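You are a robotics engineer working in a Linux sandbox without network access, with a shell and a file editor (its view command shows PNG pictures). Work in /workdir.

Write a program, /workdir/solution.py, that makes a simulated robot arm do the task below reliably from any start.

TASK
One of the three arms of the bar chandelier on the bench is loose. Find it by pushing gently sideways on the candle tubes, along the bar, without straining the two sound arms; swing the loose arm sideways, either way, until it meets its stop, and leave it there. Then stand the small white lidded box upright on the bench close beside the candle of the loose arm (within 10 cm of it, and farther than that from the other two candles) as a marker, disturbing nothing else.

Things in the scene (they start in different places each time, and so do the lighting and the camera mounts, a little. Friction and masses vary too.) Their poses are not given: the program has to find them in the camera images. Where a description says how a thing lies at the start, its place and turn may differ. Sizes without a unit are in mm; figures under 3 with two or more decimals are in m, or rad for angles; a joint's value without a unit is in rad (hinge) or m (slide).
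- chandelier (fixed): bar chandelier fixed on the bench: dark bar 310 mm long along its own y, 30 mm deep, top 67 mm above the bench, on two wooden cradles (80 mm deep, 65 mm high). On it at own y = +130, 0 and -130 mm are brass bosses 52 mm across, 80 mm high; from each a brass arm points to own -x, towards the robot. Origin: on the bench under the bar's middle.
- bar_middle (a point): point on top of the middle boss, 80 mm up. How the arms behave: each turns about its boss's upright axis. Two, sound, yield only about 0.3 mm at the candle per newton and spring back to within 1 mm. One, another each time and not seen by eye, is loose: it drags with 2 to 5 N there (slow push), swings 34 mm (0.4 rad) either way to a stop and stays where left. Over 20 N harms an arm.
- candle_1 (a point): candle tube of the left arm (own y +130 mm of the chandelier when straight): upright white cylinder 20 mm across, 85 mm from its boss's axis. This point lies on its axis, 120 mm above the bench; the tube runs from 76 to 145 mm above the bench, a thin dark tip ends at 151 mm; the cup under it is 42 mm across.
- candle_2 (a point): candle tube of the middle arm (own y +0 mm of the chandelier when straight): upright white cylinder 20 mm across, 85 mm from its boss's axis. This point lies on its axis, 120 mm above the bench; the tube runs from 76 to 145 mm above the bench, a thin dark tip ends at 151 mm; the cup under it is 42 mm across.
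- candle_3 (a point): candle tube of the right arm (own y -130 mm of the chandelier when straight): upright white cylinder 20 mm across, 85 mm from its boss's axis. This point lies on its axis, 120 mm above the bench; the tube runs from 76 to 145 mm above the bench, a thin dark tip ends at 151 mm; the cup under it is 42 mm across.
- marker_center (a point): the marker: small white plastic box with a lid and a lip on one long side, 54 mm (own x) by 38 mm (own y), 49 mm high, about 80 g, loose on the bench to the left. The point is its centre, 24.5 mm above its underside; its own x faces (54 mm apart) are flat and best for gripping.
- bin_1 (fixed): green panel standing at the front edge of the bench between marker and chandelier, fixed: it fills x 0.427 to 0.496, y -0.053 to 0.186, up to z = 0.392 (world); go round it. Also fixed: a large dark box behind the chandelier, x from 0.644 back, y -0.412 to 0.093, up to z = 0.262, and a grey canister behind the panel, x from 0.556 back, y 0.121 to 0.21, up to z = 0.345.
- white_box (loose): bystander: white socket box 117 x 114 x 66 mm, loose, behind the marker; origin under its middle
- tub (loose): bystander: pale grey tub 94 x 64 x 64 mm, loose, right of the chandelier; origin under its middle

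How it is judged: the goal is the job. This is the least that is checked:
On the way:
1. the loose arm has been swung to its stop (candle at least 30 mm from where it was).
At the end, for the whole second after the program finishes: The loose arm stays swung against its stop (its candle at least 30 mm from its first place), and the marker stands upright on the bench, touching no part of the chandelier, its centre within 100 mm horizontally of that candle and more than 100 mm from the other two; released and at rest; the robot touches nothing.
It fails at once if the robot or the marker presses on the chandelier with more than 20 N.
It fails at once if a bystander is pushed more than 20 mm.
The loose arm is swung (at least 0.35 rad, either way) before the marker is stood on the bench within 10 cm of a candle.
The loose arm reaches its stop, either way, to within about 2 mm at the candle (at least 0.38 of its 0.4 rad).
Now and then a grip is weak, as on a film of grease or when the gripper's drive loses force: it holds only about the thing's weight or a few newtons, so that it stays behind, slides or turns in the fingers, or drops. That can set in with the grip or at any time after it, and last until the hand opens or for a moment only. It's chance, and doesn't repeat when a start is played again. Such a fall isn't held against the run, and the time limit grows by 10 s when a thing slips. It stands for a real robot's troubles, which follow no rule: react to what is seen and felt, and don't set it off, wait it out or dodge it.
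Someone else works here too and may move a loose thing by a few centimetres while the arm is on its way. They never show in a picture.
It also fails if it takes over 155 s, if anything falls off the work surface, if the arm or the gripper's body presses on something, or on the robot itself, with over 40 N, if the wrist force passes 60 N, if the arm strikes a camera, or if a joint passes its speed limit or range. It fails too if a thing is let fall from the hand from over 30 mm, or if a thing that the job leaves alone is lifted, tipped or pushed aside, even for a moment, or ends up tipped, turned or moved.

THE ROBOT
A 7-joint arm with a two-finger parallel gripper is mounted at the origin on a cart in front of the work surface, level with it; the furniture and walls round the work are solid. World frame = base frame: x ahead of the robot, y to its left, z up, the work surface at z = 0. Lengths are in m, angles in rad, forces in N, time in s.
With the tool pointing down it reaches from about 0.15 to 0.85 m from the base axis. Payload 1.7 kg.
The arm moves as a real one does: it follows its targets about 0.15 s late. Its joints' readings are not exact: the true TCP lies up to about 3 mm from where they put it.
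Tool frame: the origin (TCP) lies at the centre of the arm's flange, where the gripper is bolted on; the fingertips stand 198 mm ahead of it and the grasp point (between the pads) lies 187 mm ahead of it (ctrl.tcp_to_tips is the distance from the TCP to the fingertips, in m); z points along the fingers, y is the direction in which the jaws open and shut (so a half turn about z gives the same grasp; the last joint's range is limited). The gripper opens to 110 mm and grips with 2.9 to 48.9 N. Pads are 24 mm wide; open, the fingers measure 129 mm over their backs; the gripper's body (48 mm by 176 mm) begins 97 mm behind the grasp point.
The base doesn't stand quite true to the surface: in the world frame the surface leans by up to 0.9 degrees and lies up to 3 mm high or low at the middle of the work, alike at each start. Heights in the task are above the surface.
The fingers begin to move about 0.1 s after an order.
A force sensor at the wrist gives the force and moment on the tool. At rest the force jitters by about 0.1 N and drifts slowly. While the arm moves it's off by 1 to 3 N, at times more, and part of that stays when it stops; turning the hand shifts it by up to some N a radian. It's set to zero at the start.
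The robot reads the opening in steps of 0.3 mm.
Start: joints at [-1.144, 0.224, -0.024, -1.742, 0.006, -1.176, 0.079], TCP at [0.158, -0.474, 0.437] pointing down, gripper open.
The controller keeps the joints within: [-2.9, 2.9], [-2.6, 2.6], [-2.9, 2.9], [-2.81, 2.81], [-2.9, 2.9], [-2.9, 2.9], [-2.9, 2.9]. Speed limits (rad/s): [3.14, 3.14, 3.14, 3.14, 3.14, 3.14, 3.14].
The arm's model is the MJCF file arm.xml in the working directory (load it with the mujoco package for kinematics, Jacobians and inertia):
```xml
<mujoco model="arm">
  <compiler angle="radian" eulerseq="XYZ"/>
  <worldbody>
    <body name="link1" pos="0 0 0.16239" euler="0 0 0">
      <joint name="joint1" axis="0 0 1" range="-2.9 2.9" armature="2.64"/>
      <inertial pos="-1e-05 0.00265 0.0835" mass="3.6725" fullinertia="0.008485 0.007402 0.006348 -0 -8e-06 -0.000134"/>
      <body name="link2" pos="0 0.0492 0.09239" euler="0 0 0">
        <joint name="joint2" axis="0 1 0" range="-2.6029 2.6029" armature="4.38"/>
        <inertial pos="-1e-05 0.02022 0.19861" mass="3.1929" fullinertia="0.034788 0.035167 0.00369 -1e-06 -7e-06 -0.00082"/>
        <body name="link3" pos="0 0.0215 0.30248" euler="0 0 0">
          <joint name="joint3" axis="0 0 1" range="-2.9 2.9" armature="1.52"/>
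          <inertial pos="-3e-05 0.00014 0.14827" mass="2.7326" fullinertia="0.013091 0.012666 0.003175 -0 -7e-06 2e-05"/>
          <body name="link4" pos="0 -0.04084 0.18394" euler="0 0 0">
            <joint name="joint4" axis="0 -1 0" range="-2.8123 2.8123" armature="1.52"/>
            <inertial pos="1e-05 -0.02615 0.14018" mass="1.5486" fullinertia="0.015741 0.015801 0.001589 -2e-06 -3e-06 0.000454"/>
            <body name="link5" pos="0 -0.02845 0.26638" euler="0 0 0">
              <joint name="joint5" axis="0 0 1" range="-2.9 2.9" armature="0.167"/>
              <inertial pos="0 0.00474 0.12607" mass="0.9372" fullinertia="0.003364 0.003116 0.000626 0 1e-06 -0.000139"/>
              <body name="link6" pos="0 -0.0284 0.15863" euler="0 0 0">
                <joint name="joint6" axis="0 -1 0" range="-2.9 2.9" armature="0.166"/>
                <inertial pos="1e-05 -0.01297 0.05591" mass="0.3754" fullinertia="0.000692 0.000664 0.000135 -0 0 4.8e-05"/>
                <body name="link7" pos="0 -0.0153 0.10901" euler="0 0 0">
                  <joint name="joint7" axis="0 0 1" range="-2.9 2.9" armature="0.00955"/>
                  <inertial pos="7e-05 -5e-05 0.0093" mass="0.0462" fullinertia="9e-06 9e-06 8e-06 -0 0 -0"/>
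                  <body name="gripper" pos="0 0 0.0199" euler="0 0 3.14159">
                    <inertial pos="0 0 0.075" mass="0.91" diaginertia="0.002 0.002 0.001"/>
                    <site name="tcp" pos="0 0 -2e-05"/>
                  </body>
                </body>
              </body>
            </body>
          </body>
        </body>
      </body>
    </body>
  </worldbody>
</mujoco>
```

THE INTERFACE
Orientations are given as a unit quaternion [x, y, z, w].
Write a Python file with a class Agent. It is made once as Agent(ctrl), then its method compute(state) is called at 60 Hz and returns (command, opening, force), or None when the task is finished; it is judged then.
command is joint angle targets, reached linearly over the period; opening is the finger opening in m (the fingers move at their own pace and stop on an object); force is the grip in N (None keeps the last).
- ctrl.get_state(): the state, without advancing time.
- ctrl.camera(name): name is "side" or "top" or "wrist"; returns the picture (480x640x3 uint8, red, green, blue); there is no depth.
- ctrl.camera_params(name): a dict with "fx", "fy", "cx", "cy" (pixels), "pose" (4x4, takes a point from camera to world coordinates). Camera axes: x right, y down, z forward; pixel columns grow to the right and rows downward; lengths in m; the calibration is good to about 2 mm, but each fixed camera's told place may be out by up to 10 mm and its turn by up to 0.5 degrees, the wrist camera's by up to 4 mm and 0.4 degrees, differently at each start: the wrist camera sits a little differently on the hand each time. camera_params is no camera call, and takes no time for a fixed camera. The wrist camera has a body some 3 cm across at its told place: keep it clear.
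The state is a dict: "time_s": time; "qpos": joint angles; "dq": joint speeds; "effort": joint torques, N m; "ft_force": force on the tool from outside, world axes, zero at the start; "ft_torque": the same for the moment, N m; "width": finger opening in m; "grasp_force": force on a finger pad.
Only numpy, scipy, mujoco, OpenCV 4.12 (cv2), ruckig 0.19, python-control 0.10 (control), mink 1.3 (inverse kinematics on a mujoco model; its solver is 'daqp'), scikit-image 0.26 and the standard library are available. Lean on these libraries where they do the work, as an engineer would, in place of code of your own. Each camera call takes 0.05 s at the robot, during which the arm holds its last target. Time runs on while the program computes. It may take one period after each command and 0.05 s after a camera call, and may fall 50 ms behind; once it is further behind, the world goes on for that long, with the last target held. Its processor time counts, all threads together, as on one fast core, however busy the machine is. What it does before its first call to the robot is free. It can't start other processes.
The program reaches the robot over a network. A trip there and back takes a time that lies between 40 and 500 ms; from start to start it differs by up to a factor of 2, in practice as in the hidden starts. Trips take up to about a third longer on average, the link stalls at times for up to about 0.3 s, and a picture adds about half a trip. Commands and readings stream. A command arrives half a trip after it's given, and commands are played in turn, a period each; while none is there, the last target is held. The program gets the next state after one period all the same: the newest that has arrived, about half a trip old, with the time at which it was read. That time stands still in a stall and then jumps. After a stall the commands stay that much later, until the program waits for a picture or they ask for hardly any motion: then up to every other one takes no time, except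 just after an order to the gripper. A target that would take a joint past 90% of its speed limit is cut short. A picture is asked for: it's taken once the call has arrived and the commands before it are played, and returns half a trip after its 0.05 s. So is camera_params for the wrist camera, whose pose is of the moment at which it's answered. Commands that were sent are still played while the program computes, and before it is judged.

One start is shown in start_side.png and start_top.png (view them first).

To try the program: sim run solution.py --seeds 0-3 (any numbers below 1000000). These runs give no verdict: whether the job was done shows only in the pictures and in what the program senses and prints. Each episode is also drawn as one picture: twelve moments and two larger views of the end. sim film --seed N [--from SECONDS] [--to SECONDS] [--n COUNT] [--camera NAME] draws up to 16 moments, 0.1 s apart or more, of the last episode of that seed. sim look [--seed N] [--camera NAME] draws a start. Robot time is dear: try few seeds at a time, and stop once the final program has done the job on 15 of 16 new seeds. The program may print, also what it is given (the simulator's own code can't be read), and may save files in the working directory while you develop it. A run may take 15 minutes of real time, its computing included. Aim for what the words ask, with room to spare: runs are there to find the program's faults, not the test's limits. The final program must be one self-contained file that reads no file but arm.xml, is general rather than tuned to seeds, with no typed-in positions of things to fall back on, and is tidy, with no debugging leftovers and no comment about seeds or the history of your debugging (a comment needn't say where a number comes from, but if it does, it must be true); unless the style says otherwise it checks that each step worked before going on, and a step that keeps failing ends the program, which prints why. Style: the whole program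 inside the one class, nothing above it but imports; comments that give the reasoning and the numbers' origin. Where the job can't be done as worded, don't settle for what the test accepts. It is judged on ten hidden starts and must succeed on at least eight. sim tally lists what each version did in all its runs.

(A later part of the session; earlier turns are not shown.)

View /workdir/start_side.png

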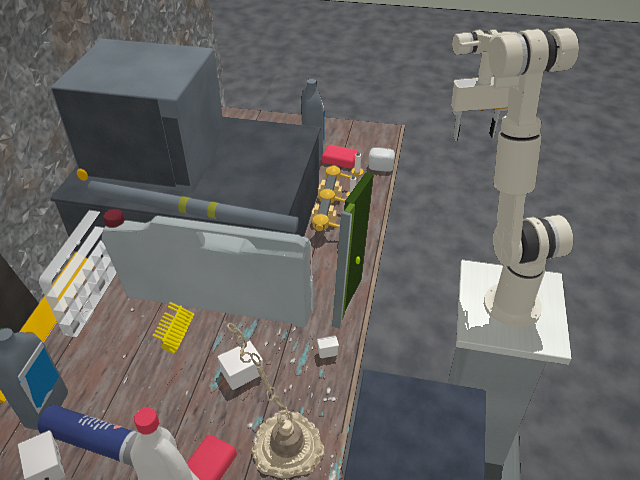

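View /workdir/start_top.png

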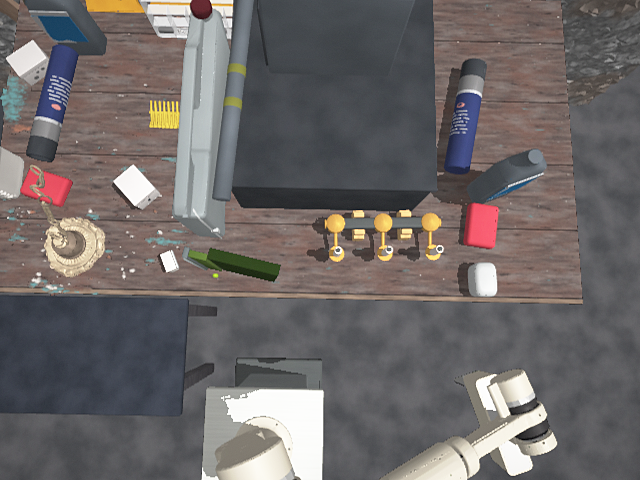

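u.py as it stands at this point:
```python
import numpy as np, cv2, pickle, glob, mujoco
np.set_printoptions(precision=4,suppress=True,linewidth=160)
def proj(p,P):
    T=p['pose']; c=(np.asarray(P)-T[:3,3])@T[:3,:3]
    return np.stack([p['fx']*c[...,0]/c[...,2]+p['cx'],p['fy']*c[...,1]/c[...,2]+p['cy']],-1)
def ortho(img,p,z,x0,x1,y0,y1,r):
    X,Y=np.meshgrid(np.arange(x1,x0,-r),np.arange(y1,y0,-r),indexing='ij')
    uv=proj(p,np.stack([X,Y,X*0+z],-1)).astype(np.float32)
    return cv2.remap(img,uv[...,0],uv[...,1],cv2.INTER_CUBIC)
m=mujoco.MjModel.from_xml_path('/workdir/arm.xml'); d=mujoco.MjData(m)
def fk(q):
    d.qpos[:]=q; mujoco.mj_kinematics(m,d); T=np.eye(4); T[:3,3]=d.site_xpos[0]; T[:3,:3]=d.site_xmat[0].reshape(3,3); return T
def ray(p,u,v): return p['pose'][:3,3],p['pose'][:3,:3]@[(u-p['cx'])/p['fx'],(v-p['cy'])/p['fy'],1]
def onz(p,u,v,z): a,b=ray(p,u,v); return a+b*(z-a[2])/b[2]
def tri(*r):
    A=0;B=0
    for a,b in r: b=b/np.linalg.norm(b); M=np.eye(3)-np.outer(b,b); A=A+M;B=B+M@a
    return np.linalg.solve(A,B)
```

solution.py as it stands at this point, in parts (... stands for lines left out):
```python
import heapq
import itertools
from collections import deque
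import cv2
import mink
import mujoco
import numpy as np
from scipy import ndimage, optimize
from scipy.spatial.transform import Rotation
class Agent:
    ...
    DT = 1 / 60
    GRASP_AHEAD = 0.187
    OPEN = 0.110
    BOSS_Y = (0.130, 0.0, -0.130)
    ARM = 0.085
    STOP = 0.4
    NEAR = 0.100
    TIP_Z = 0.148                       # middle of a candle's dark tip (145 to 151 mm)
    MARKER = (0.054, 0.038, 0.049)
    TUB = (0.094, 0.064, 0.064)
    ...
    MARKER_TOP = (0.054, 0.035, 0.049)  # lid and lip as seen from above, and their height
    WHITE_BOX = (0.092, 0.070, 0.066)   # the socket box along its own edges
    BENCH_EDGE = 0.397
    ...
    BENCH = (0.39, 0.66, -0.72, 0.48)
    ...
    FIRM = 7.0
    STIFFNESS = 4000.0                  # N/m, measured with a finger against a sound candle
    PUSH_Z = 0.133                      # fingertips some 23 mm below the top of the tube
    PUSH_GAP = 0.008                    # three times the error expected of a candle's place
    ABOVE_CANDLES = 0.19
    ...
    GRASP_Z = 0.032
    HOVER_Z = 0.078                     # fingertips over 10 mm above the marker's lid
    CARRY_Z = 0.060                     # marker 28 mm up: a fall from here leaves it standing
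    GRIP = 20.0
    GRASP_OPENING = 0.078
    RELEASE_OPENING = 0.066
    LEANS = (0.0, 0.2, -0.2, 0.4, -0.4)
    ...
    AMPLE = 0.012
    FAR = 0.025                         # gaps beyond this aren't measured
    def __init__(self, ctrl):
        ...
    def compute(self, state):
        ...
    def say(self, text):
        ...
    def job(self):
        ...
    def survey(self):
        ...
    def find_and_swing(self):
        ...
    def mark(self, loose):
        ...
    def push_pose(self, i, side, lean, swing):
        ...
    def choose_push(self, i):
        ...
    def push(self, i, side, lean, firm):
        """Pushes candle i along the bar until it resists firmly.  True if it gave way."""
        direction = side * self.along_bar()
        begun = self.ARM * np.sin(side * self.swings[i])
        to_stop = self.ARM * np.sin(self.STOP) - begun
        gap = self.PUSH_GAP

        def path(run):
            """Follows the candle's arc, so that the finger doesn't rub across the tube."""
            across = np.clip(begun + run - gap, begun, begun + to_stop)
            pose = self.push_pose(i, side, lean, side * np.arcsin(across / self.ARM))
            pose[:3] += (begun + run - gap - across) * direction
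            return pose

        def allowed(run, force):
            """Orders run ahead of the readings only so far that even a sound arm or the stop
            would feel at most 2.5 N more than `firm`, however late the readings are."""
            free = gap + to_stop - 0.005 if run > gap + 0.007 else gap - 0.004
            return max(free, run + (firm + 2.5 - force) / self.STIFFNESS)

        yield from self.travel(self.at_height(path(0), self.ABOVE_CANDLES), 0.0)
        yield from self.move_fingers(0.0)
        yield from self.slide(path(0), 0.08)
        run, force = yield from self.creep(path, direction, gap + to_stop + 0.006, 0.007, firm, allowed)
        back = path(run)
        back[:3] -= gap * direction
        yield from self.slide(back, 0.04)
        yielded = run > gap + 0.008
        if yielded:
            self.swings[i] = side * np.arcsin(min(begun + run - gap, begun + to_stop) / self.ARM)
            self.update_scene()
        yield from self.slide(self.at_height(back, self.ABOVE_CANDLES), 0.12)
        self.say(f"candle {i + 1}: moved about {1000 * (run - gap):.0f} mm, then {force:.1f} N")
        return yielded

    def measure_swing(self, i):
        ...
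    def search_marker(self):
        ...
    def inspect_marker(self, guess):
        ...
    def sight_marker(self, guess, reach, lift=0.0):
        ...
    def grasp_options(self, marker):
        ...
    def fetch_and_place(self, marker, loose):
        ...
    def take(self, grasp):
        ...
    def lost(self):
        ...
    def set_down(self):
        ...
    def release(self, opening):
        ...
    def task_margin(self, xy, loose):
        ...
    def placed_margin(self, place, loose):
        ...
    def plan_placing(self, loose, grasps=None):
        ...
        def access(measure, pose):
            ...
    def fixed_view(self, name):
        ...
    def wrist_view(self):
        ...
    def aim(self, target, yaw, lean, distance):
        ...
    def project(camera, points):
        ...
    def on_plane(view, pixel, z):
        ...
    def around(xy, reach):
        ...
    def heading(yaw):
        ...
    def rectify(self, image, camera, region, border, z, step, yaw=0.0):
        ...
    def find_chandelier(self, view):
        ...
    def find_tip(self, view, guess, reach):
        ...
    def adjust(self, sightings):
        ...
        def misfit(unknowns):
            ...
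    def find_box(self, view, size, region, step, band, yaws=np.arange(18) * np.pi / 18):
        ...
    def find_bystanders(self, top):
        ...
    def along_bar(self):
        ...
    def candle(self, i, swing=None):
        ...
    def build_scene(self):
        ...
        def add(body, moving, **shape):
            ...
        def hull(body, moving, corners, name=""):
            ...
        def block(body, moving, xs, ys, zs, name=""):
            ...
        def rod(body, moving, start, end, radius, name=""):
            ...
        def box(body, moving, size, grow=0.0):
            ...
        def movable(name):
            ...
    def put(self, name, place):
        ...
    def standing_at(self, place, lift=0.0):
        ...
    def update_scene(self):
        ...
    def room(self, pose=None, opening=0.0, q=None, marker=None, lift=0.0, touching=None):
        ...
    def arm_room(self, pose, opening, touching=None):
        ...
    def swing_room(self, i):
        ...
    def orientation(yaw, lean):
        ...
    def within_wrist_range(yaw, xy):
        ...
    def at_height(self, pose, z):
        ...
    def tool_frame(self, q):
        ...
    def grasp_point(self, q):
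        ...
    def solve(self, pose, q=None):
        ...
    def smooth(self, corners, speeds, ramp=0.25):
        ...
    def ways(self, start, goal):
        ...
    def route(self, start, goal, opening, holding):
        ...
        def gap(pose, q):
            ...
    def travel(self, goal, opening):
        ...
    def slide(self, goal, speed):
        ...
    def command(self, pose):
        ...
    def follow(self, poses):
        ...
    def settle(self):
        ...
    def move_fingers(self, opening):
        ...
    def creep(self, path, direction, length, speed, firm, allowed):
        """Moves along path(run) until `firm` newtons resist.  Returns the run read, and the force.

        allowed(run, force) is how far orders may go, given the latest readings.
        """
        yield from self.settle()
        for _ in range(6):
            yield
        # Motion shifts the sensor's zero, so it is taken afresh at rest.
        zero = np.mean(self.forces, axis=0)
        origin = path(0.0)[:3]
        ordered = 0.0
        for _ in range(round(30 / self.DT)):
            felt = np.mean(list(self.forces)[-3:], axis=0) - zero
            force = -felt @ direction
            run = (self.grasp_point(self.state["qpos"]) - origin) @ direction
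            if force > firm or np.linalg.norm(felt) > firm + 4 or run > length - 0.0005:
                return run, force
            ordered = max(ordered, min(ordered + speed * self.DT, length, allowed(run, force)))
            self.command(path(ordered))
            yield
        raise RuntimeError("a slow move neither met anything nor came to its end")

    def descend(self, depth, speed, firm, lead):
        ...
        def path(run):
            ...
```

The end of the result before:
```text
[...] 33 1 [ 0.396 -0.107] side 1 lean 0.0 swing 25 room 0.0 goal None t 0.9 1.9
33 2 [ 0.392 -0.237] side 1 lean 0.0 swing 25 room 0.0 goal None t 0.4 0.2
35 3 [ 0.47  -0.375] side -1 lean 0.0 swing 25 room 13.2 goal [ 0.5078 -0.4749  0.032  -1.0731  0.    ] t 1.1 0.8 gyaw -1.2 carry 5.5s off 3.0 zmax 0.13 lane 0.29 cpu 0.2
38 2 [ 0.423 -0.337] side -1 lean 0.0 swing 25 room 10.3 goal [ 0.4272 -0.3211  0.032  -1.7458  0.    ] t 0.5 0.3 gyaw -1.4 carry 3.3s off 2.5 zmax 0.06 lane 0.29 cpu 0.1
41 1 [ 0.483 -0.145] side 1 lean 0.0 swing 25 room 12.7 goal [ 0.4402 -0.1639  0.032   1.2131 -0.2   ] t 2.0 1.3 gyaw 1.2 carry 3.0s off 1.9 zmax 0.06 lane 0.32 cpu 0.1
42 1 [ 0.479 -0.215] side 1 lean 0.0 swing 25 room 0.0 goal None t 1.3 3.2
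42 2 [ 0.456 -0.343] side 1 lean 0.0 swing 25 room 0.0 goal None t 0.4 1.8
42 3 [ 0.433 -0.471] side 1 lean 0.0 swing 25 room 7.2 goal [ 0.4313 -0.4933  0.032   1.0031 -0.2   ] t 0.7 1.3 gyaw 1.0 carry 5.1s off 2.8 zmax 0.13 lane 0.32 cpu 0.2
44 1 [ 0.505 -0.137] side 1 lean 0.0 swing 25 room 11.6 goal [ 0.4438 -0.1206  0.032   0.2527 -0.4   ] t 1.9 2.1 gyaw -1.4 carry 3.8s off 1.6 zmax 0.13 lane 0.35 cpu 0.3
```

```bash
cd /workdir; cat > dev.py <<'E'
import pickle, time, traceback, numpy as np
ns={}; exec(compile(open('/workdir/solution.py').read(),'solution.py','exec'),ns)
class Agent(ns['Agent']):
    def __init__(s,c):
        super().__init__(c); s.log=[]; s.views=[]; s.boxes=[]
    def wrist_view(s):
        r=yield from super().wrist_view(); s.views.append((s.state['time_s'],)+r); return r
    def find_box(s,view,size,region,step,*a):
        r=super().find_box(view,size,region,step,*a)
        if step!=.001: s.say(f'   box {np.round(size,3)} {r[0]:.2f} {np.round(r[1],4)} w {s.state["width"]:.4f} g {s.state["grasp_force"]:.1f}'); s.boxes.append((view,size,r))
        return r
    def adjust(s,si):
        told=s.mount; ch=s.chandelier; super().adjust(si)
        res=[s.project({**s.lens,'pose':t@s.mount},np.r_[s.candle(i),s.TIP_Z+s.level])-p for i,t,p in si]
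        s.say(f'   n {len(si)} res {np.abs(res).max():.2f} level {s.level:.4f} mount {np.round(1e3*(np.linalg.inv(told)@s.mount)[:3,3],1)} top err {np.round(s.chandelier-ch,3)}')
    def plan_placing(s,l,g=None):
        r=super().plan_placing(l,g)
        if g: s.say(f'   plan {r[0]:.4f} {np.round(r[1],3) if r[1] is not None else None} grasp {np.round(r[2],3) if r[1] is not None else None}')
        return r
    def compute(s,st):
        try: r=super().compute(st)
        except Exception: traceback.print_exc(); print(traceback.format_exc()); r=None
        s.log.append((st,s.pose.copy(),s.holding,s.opening))
        if r is None: pickle.dump((s.log,s.views,s.boxes,s.chandelier),open('/workdir/d/r_%d_%d.pkl'%(s.chandelier[0]*1e3,-s.chandelier[1]*1e3),'wb'))
        return r
E
time sim run dev.py --seeds 0-1
```

```text
seed 0: ran (47.42 s, 1.45 s of it while the program computed)
  peaks (forces smoothed over 0.04 s; joint_speed as a share of its limit): {'wrist_N': 6.34, 'joint_speed': 0.59}
  printed:
    [ 11.2 s]    n 9 res 0.72 level -0.0019 mount [-0.5 -0.9 -1.6] top err [-0.     0.001  0.02 ]
    [ 11.2 s]    box [0.094 0.064 0.064] 0.92 [ 0.4598 -0.6173  2.9671] w 0.1100 g 0.0
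    [ 11.2 s]    box [0.092 0.07  0.066] 1.18 [0.7244 0.4018 0.5236] w 0.1100 g 0.0
    [ 11.2 s] chandelier at [ 0.568 -0.375 -0.18 ]
    [ 45.7 s] giving up: a slow move neither met anything nor came to its end
seed 1: ran (46.98 s, 1.27 s of it while the program computed)
  peaks (forces smoothed over 0.04 s; joint_speed as a share of its limit): {'wrist_N': 6.57, 'joint_speed': 0.59}
  printed:
    [ 11.1 s]    n 9 res 0.78 level -0.0018 mount [ 2.2 -0.4 -1.3] top err [ 0.009 -0.014 -0.002]
    [ 11.1 s]    box [0.094 0.064 0.064] 0.95 [ 0.4563 -0.5985  0.1745] w 0.1100 g 0.0
    [ 11.1 s]    box [0.092 0.07  0.066] 1.13 [0.6795 0.3533 0.6981] w 0.1100 g 0.0
    [ 11.1 s] chandelier at [ 0.558 -0.362 -0.202]
    [ 45.2 s] giving up: a slow move neither met anything nor came to its end
seed 0 drawn, picture: /workdir/pics/film_13_0.png
seed 1 drawn, picture: /workdir/pics/film_13_1.png
2 run

real	0m45.640s
user	0m0.044s
sys	0m0.000s
```

```bash
cd /workdir; python -c "
from u import *
L,V,B,ch=pickle.load(open(sorted(glob.glob('d/r_*'))[0],'rb'))
g=lambda q:(lambda T:T[:3,3]+.187*T[:3,2])(fk(q))
k=0
for st,p,h,o in L[::15]:
  if 15<st['time_s']<24 or st['time_s']>44: print(round(st['time_s'],2),p[:3],(g(st['qpos'])-p[:3])*1e3,st['ft_force'].round(1),round(st['width'],4))
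"
```

```text
15.03 [ 0.4427 -0.5016  0.1312] [-0.0107  0.1213  0.5516] [-1.3 -1.   0.1] 0.0005
15.28 [ 0.4427 -0.5013  0.1312] [ 0.0848 -0.3904  0.2459] [-1.5 -0.7 -0. ] 0.0005
15.53 [ 0.4431 -0.4996  0.1312] [-0.3112 -2.0565  0.1853] [-1.4 -0.6  0.1] 0.0005
15.78 [ 0.4434 -0.4978  0.1312] [-0.716  -3.7193 -0.0212] [-1.5 -0.7 -0.1] 0.0005
16.03 [ 0.4435 -0.4977  0.1312] [-1.2697 -2.8618 -1.1159] [-1.9 -0.8  0. ] 0.0005
16.28 [ 0.4437 -0.4965  0.1312] [-0.5772 -1.9891 -0.481 ] [-1.5 -0.4 -0.1] 0.0005
16.53 [ 0.444  -0.4953  0.1312] [-0.405  -2.362  -0.0553] [-1.5 -0.5 -0. ] 0.0005
16.78 [ 0.4441 -0.4947  0.1312] [-0.4207 -2.3543 -0.0505] [-1.6 -0.6 -0.1] 0.0005
17.03 [ 0.4444 -0.4931  0.1312] [-0.4106 -2.3707  0.0056] [-1.3 -0.7  0.1] 0.0005
17.28 [ 0.4445 -0.4929  0.1312] [-0.5558 -2.3269  0.0114] [-1.3 -0.7  0. ] 0.0005
17.53 [ 0.4447 -0.492   0.1312] [-0.5898 -2.2597  0.0271] [-1.3 -2.4 -1. ] 0.0005
17.78 [ 0.4447 -0.492   0.1312] [-0.5632 -1.7561  0.0411] [-1.4 -2.8 -1.3] 0.0005
18.03 [ 0.4449 -0.491   0.1312] [-0.7093 -1.7165  0.0411] [-1.5 -2.9 -1.4] 0.0005
18.28 [ 0.445  -0.4907  0.1312] [-0.7285 -1.6895  0.0376] [-1.9 -3.  -0.9] 0.0005
18.53 [ 0.4451 -0.49    0.1312] [-0.8215 -1.6135  0.037 ] [-2.1 -3.2 -0.8] 0.0005
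18.78 [ 0.4453 -0.4892  0.1312] [-0.9213 -1.6415  0.0277] [-2.5 -2.9 -1. ] 0.0005
19.03 [ 0.4454 -0.4891  0.1312] [-0.769  -1.5922  0.1172] [-2.8 -3.3 -0.4] 0.0005
19.28 [ 0.4457 -0.4878  0.1312] [-0.478  -1.6439  0.1628] [-2.5 -3.  -0.2] 0.0005
19.53 [ 0.4458 -0.4875  0.1312] [-0.3587 -1.7219  0.1354] [-2.4 -3.1  0.4] 0.0005
19.78 [ 0.446  -0.4868  0.1312] [-0.3609 -1.5836  0.0957] [-2.4 -3.7  0.8] 0.0005
20.03 [ 0.4463 -0.4858  0.1312] [-0.4356 -1.7078  0.0458] [-2.6 -3.1  0.7] 0.0005
20.28 [ 0.4464 -0.4855  0.1312] [-0.4655 -1.7062  0.0304] [-2.9 -3.1  0.7] 0.0005
20.53 [ 0.4469 -0.4839  0.1312] [-0.6623 -2.0404 -0.014 ] [-2.5 -3.   0.7] 0.0005
20.78 [ 0.4475 -0.4823  0.1312] [-1.1036 -3.3097 -0.0409] [-2.6 -3.3  0.8] 0.0005
21.03 [ 0.4481 -0.4806  0.1312] [-1.4343 -3.9238 -0.0639] [-2.7 -3.1  0.4] 0.0005
21.28 [ 0.4488 -0.4789  0.1312] [-1.5133 -3.861  -0.0876] [-2.5 -3.1 -0.2] 0.0005
21.53 [ 0.4494 -0.4773  0.1312] [-1.576  -3.8453 -0.0807] [-3.2 -2.9  0.2] 0.0005
21.78 [ 0.4502 -0.4757  0.1312] [-1.6436 -3.8447 -0.0494] [-2.7 -3.  -0.2] 0.0005
22.03 [ 0.4509 -0.474   0.1312] [-1.7217 -3.8438 -0.0144] [-2.8 -2.9 -0.5] 0.0005
22.28 [ 0.4517 -0.4724  0.1312] [-1.8052 -3.8356  0.0103] [-2.6 -3.1  0.2] 0.0005
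22.53 [ 0.4526 -0.4708  0.1312] [-1.8949 -3.8215  0.02  ] [-2.9 -3.   0.1] 0.0005
22.78 [ 0.4534 -0.4692  0.1312] [-1.9878 -3.8024  0.0193] [-2.8 -2.9  0.3] 0.0005
23.03 [ 0.4544 -0.4676  0.1312] [-2.0874 -3.7804  0.0103] [-2.8 -2.8 -0. ] 0.0005
23.28 [ 0.4546 -0.4672  0.1312] [-1.4602 -2.561   0.0004] [-3.  -2.7  0.4] 0.0005
23.53 [ 0.455  -0.4666  0.1312] [-0.9254 -1.5636 -0.0059] [-2.8 -3.1 -0.1] 0.0005
23.78 [ 0.4557 -0.4655  0.1312] [-1.0191 -1.6639 -0.0095] [-2.5 -2.7  0.1] 0.0005
44.03 [ 0.4578 -0.4611  0.1312] [-0.0341 -1.0083  0.0579] [-2.9 -6.9 -1.6] 0.0005
44.28 [ 0.4578 -0.4611  0.1312] [-0.0353 -1.0087  0.0579] [-2.7 -6.8 -1.7] 0.0005
44.53 [ 0.4578 -0.4611  0.1312] [-0.0356 -1.0071  0.0565] [-2.6 -6.6 -1.5] 0.0005
44.78 [ 0.4578 -0.4611  0.1312] [-0.0346 -1.009   0.0584] [-2.8 -6.9 -1.5] 0.0005
45.03 [ 0.4578 -0.4611  0.1312] [-0.0338 -1.0077  0.0582] [-2.8 -6.8 -1.6] 0.0005
```

```bash
cd /workdir; cat > ed.py <<'E'
s=open('/workdir/solution.py').read()
def R(a,b):
    global s
    assert s.count(a)==1,(s.count(a),a)
    s=s.replace(a,b)
def between(a,b,new):
    global s
    i=s.index(a); j=s.index(b,i); s=s[:i]+new+s[j:]
def save(): open('/workdir/solution.py','w').write(s)
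E
python - <<'E'
from ed import *
R("return max(free, run + (firm + 2.5 - force) / self.STIFFNESS)","return max(free, run + force / self.SERVO + (firm + 2.5 - force) / self.STIFFNESS)")
R("    PUSH_Z =","    SERVO = 6000.0                      # N/m, measured: a loaded arm stays this far behind its target\n    PUSH_Z =")
R("run > length - 0.0005","run > length - 0.0015")
R("gap + to_stop + 0.006, 0.007","gap + to_stop + 0.008, 0.007")
save()
E
time sim run dev.py --seeds 0-1
```

```text
seed 0: ran (47.27 s, 1.3 s of it while the program computed)
  peaks (forces smoothed over 0.04 s; joint_speed as a share of its limit): {'wrist_N': 7.77, 'joint_speed': 0.59}
  printed:
    [ 11.2 s]    n 9 res 0.72 level -0.0019 mount [-0.5 -0.9 -1.5] top err [-0.     0.001  0.019]
    [ 11.2 s]    box [0.094 0.064 0.064] 0.92 [ 0.4598 -0.6173  2.9671] w 0.1100 g 0.0
    [ 11.2 s]    box [0.092 0.07  0.066] 1.18 [0.7244 0.4018 0.5236] w 0.1100 g 0.0
    [ 11.2 s] chandelier at [ 0.568 -0.375 -0.181]
    [ 45.5 s] giving up: a slow move neither met anything nor came to its end
seed 1: ran (42.27 s, 3.79 s of it while the program computed)
  peaks (forces smoothed over 0.04 s; joint_speed as a share of its limit): {'wrist_N': 7.77, 'joint_speed': 0.59}
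  printed:
    [ 11.0 s]    n 9 res 0.71 level -0.0015 mount [ 2.1 -0.5 -1.4] top err [ 0.009 -0.014 -0.002]
    [ 11.0 s]    box [0.094 0.064 0.064] 0.95 [ 0.4563 -0.5986  0.1745] w 0.1100 g 0.0
    [ 11.0 s]    box [0.092 0.07  0.066] 1.13 [0.6795 0.3533 0.6981] w 0.1100 g 0.0
    [ 11.0 s] chandelier at [ 0.558 -0.362 -0.202]
    [ 27.0 s] candle 3: moved about 34 mm, then 7.0 N
    [ 29.7 s] arm 3 is the loose one, now turned +0.416 rad
    [ 31.3 s]    box [0.094 0.064 0.064] 0.92 [ 0.4571 -0.5986  0.1745] w 0.1100 g 0.0
    [ 31.3 s]    box [0.092 0.07  0.066] 1.13 [0.6795 0.3533 0.6981] w 0.1100 g 0.0
    [ 31.3 s]    box [0.054 0.035 0.049] 0.94 [0.5036 0.3346 2.9671] w 0.1100 g 0.0
    [ 38.7 s]    box [0.054 0.035 0.047] 0.39 [0.509  0.3272 2.9871] w 0.1100 g 0.0
    [ 38.7 s]    box [0.054 0.035 0.049] 1.06 [ 0.4749 -0.0233  0.3491] w 0.1100 g 0.0
    [ 38.7 s] giving up: no clear route to [ 0.472 -0.084  0.23  -1.571  0.4  ]
seed 0 drawn, picture: /workdir/pics/film_15_0.png
seed 1 drawn, picture: /workdir/pics/film_15_1.png
2 run

real	0m41.567s
user	0m0.039s
sys	0m0.004s
```

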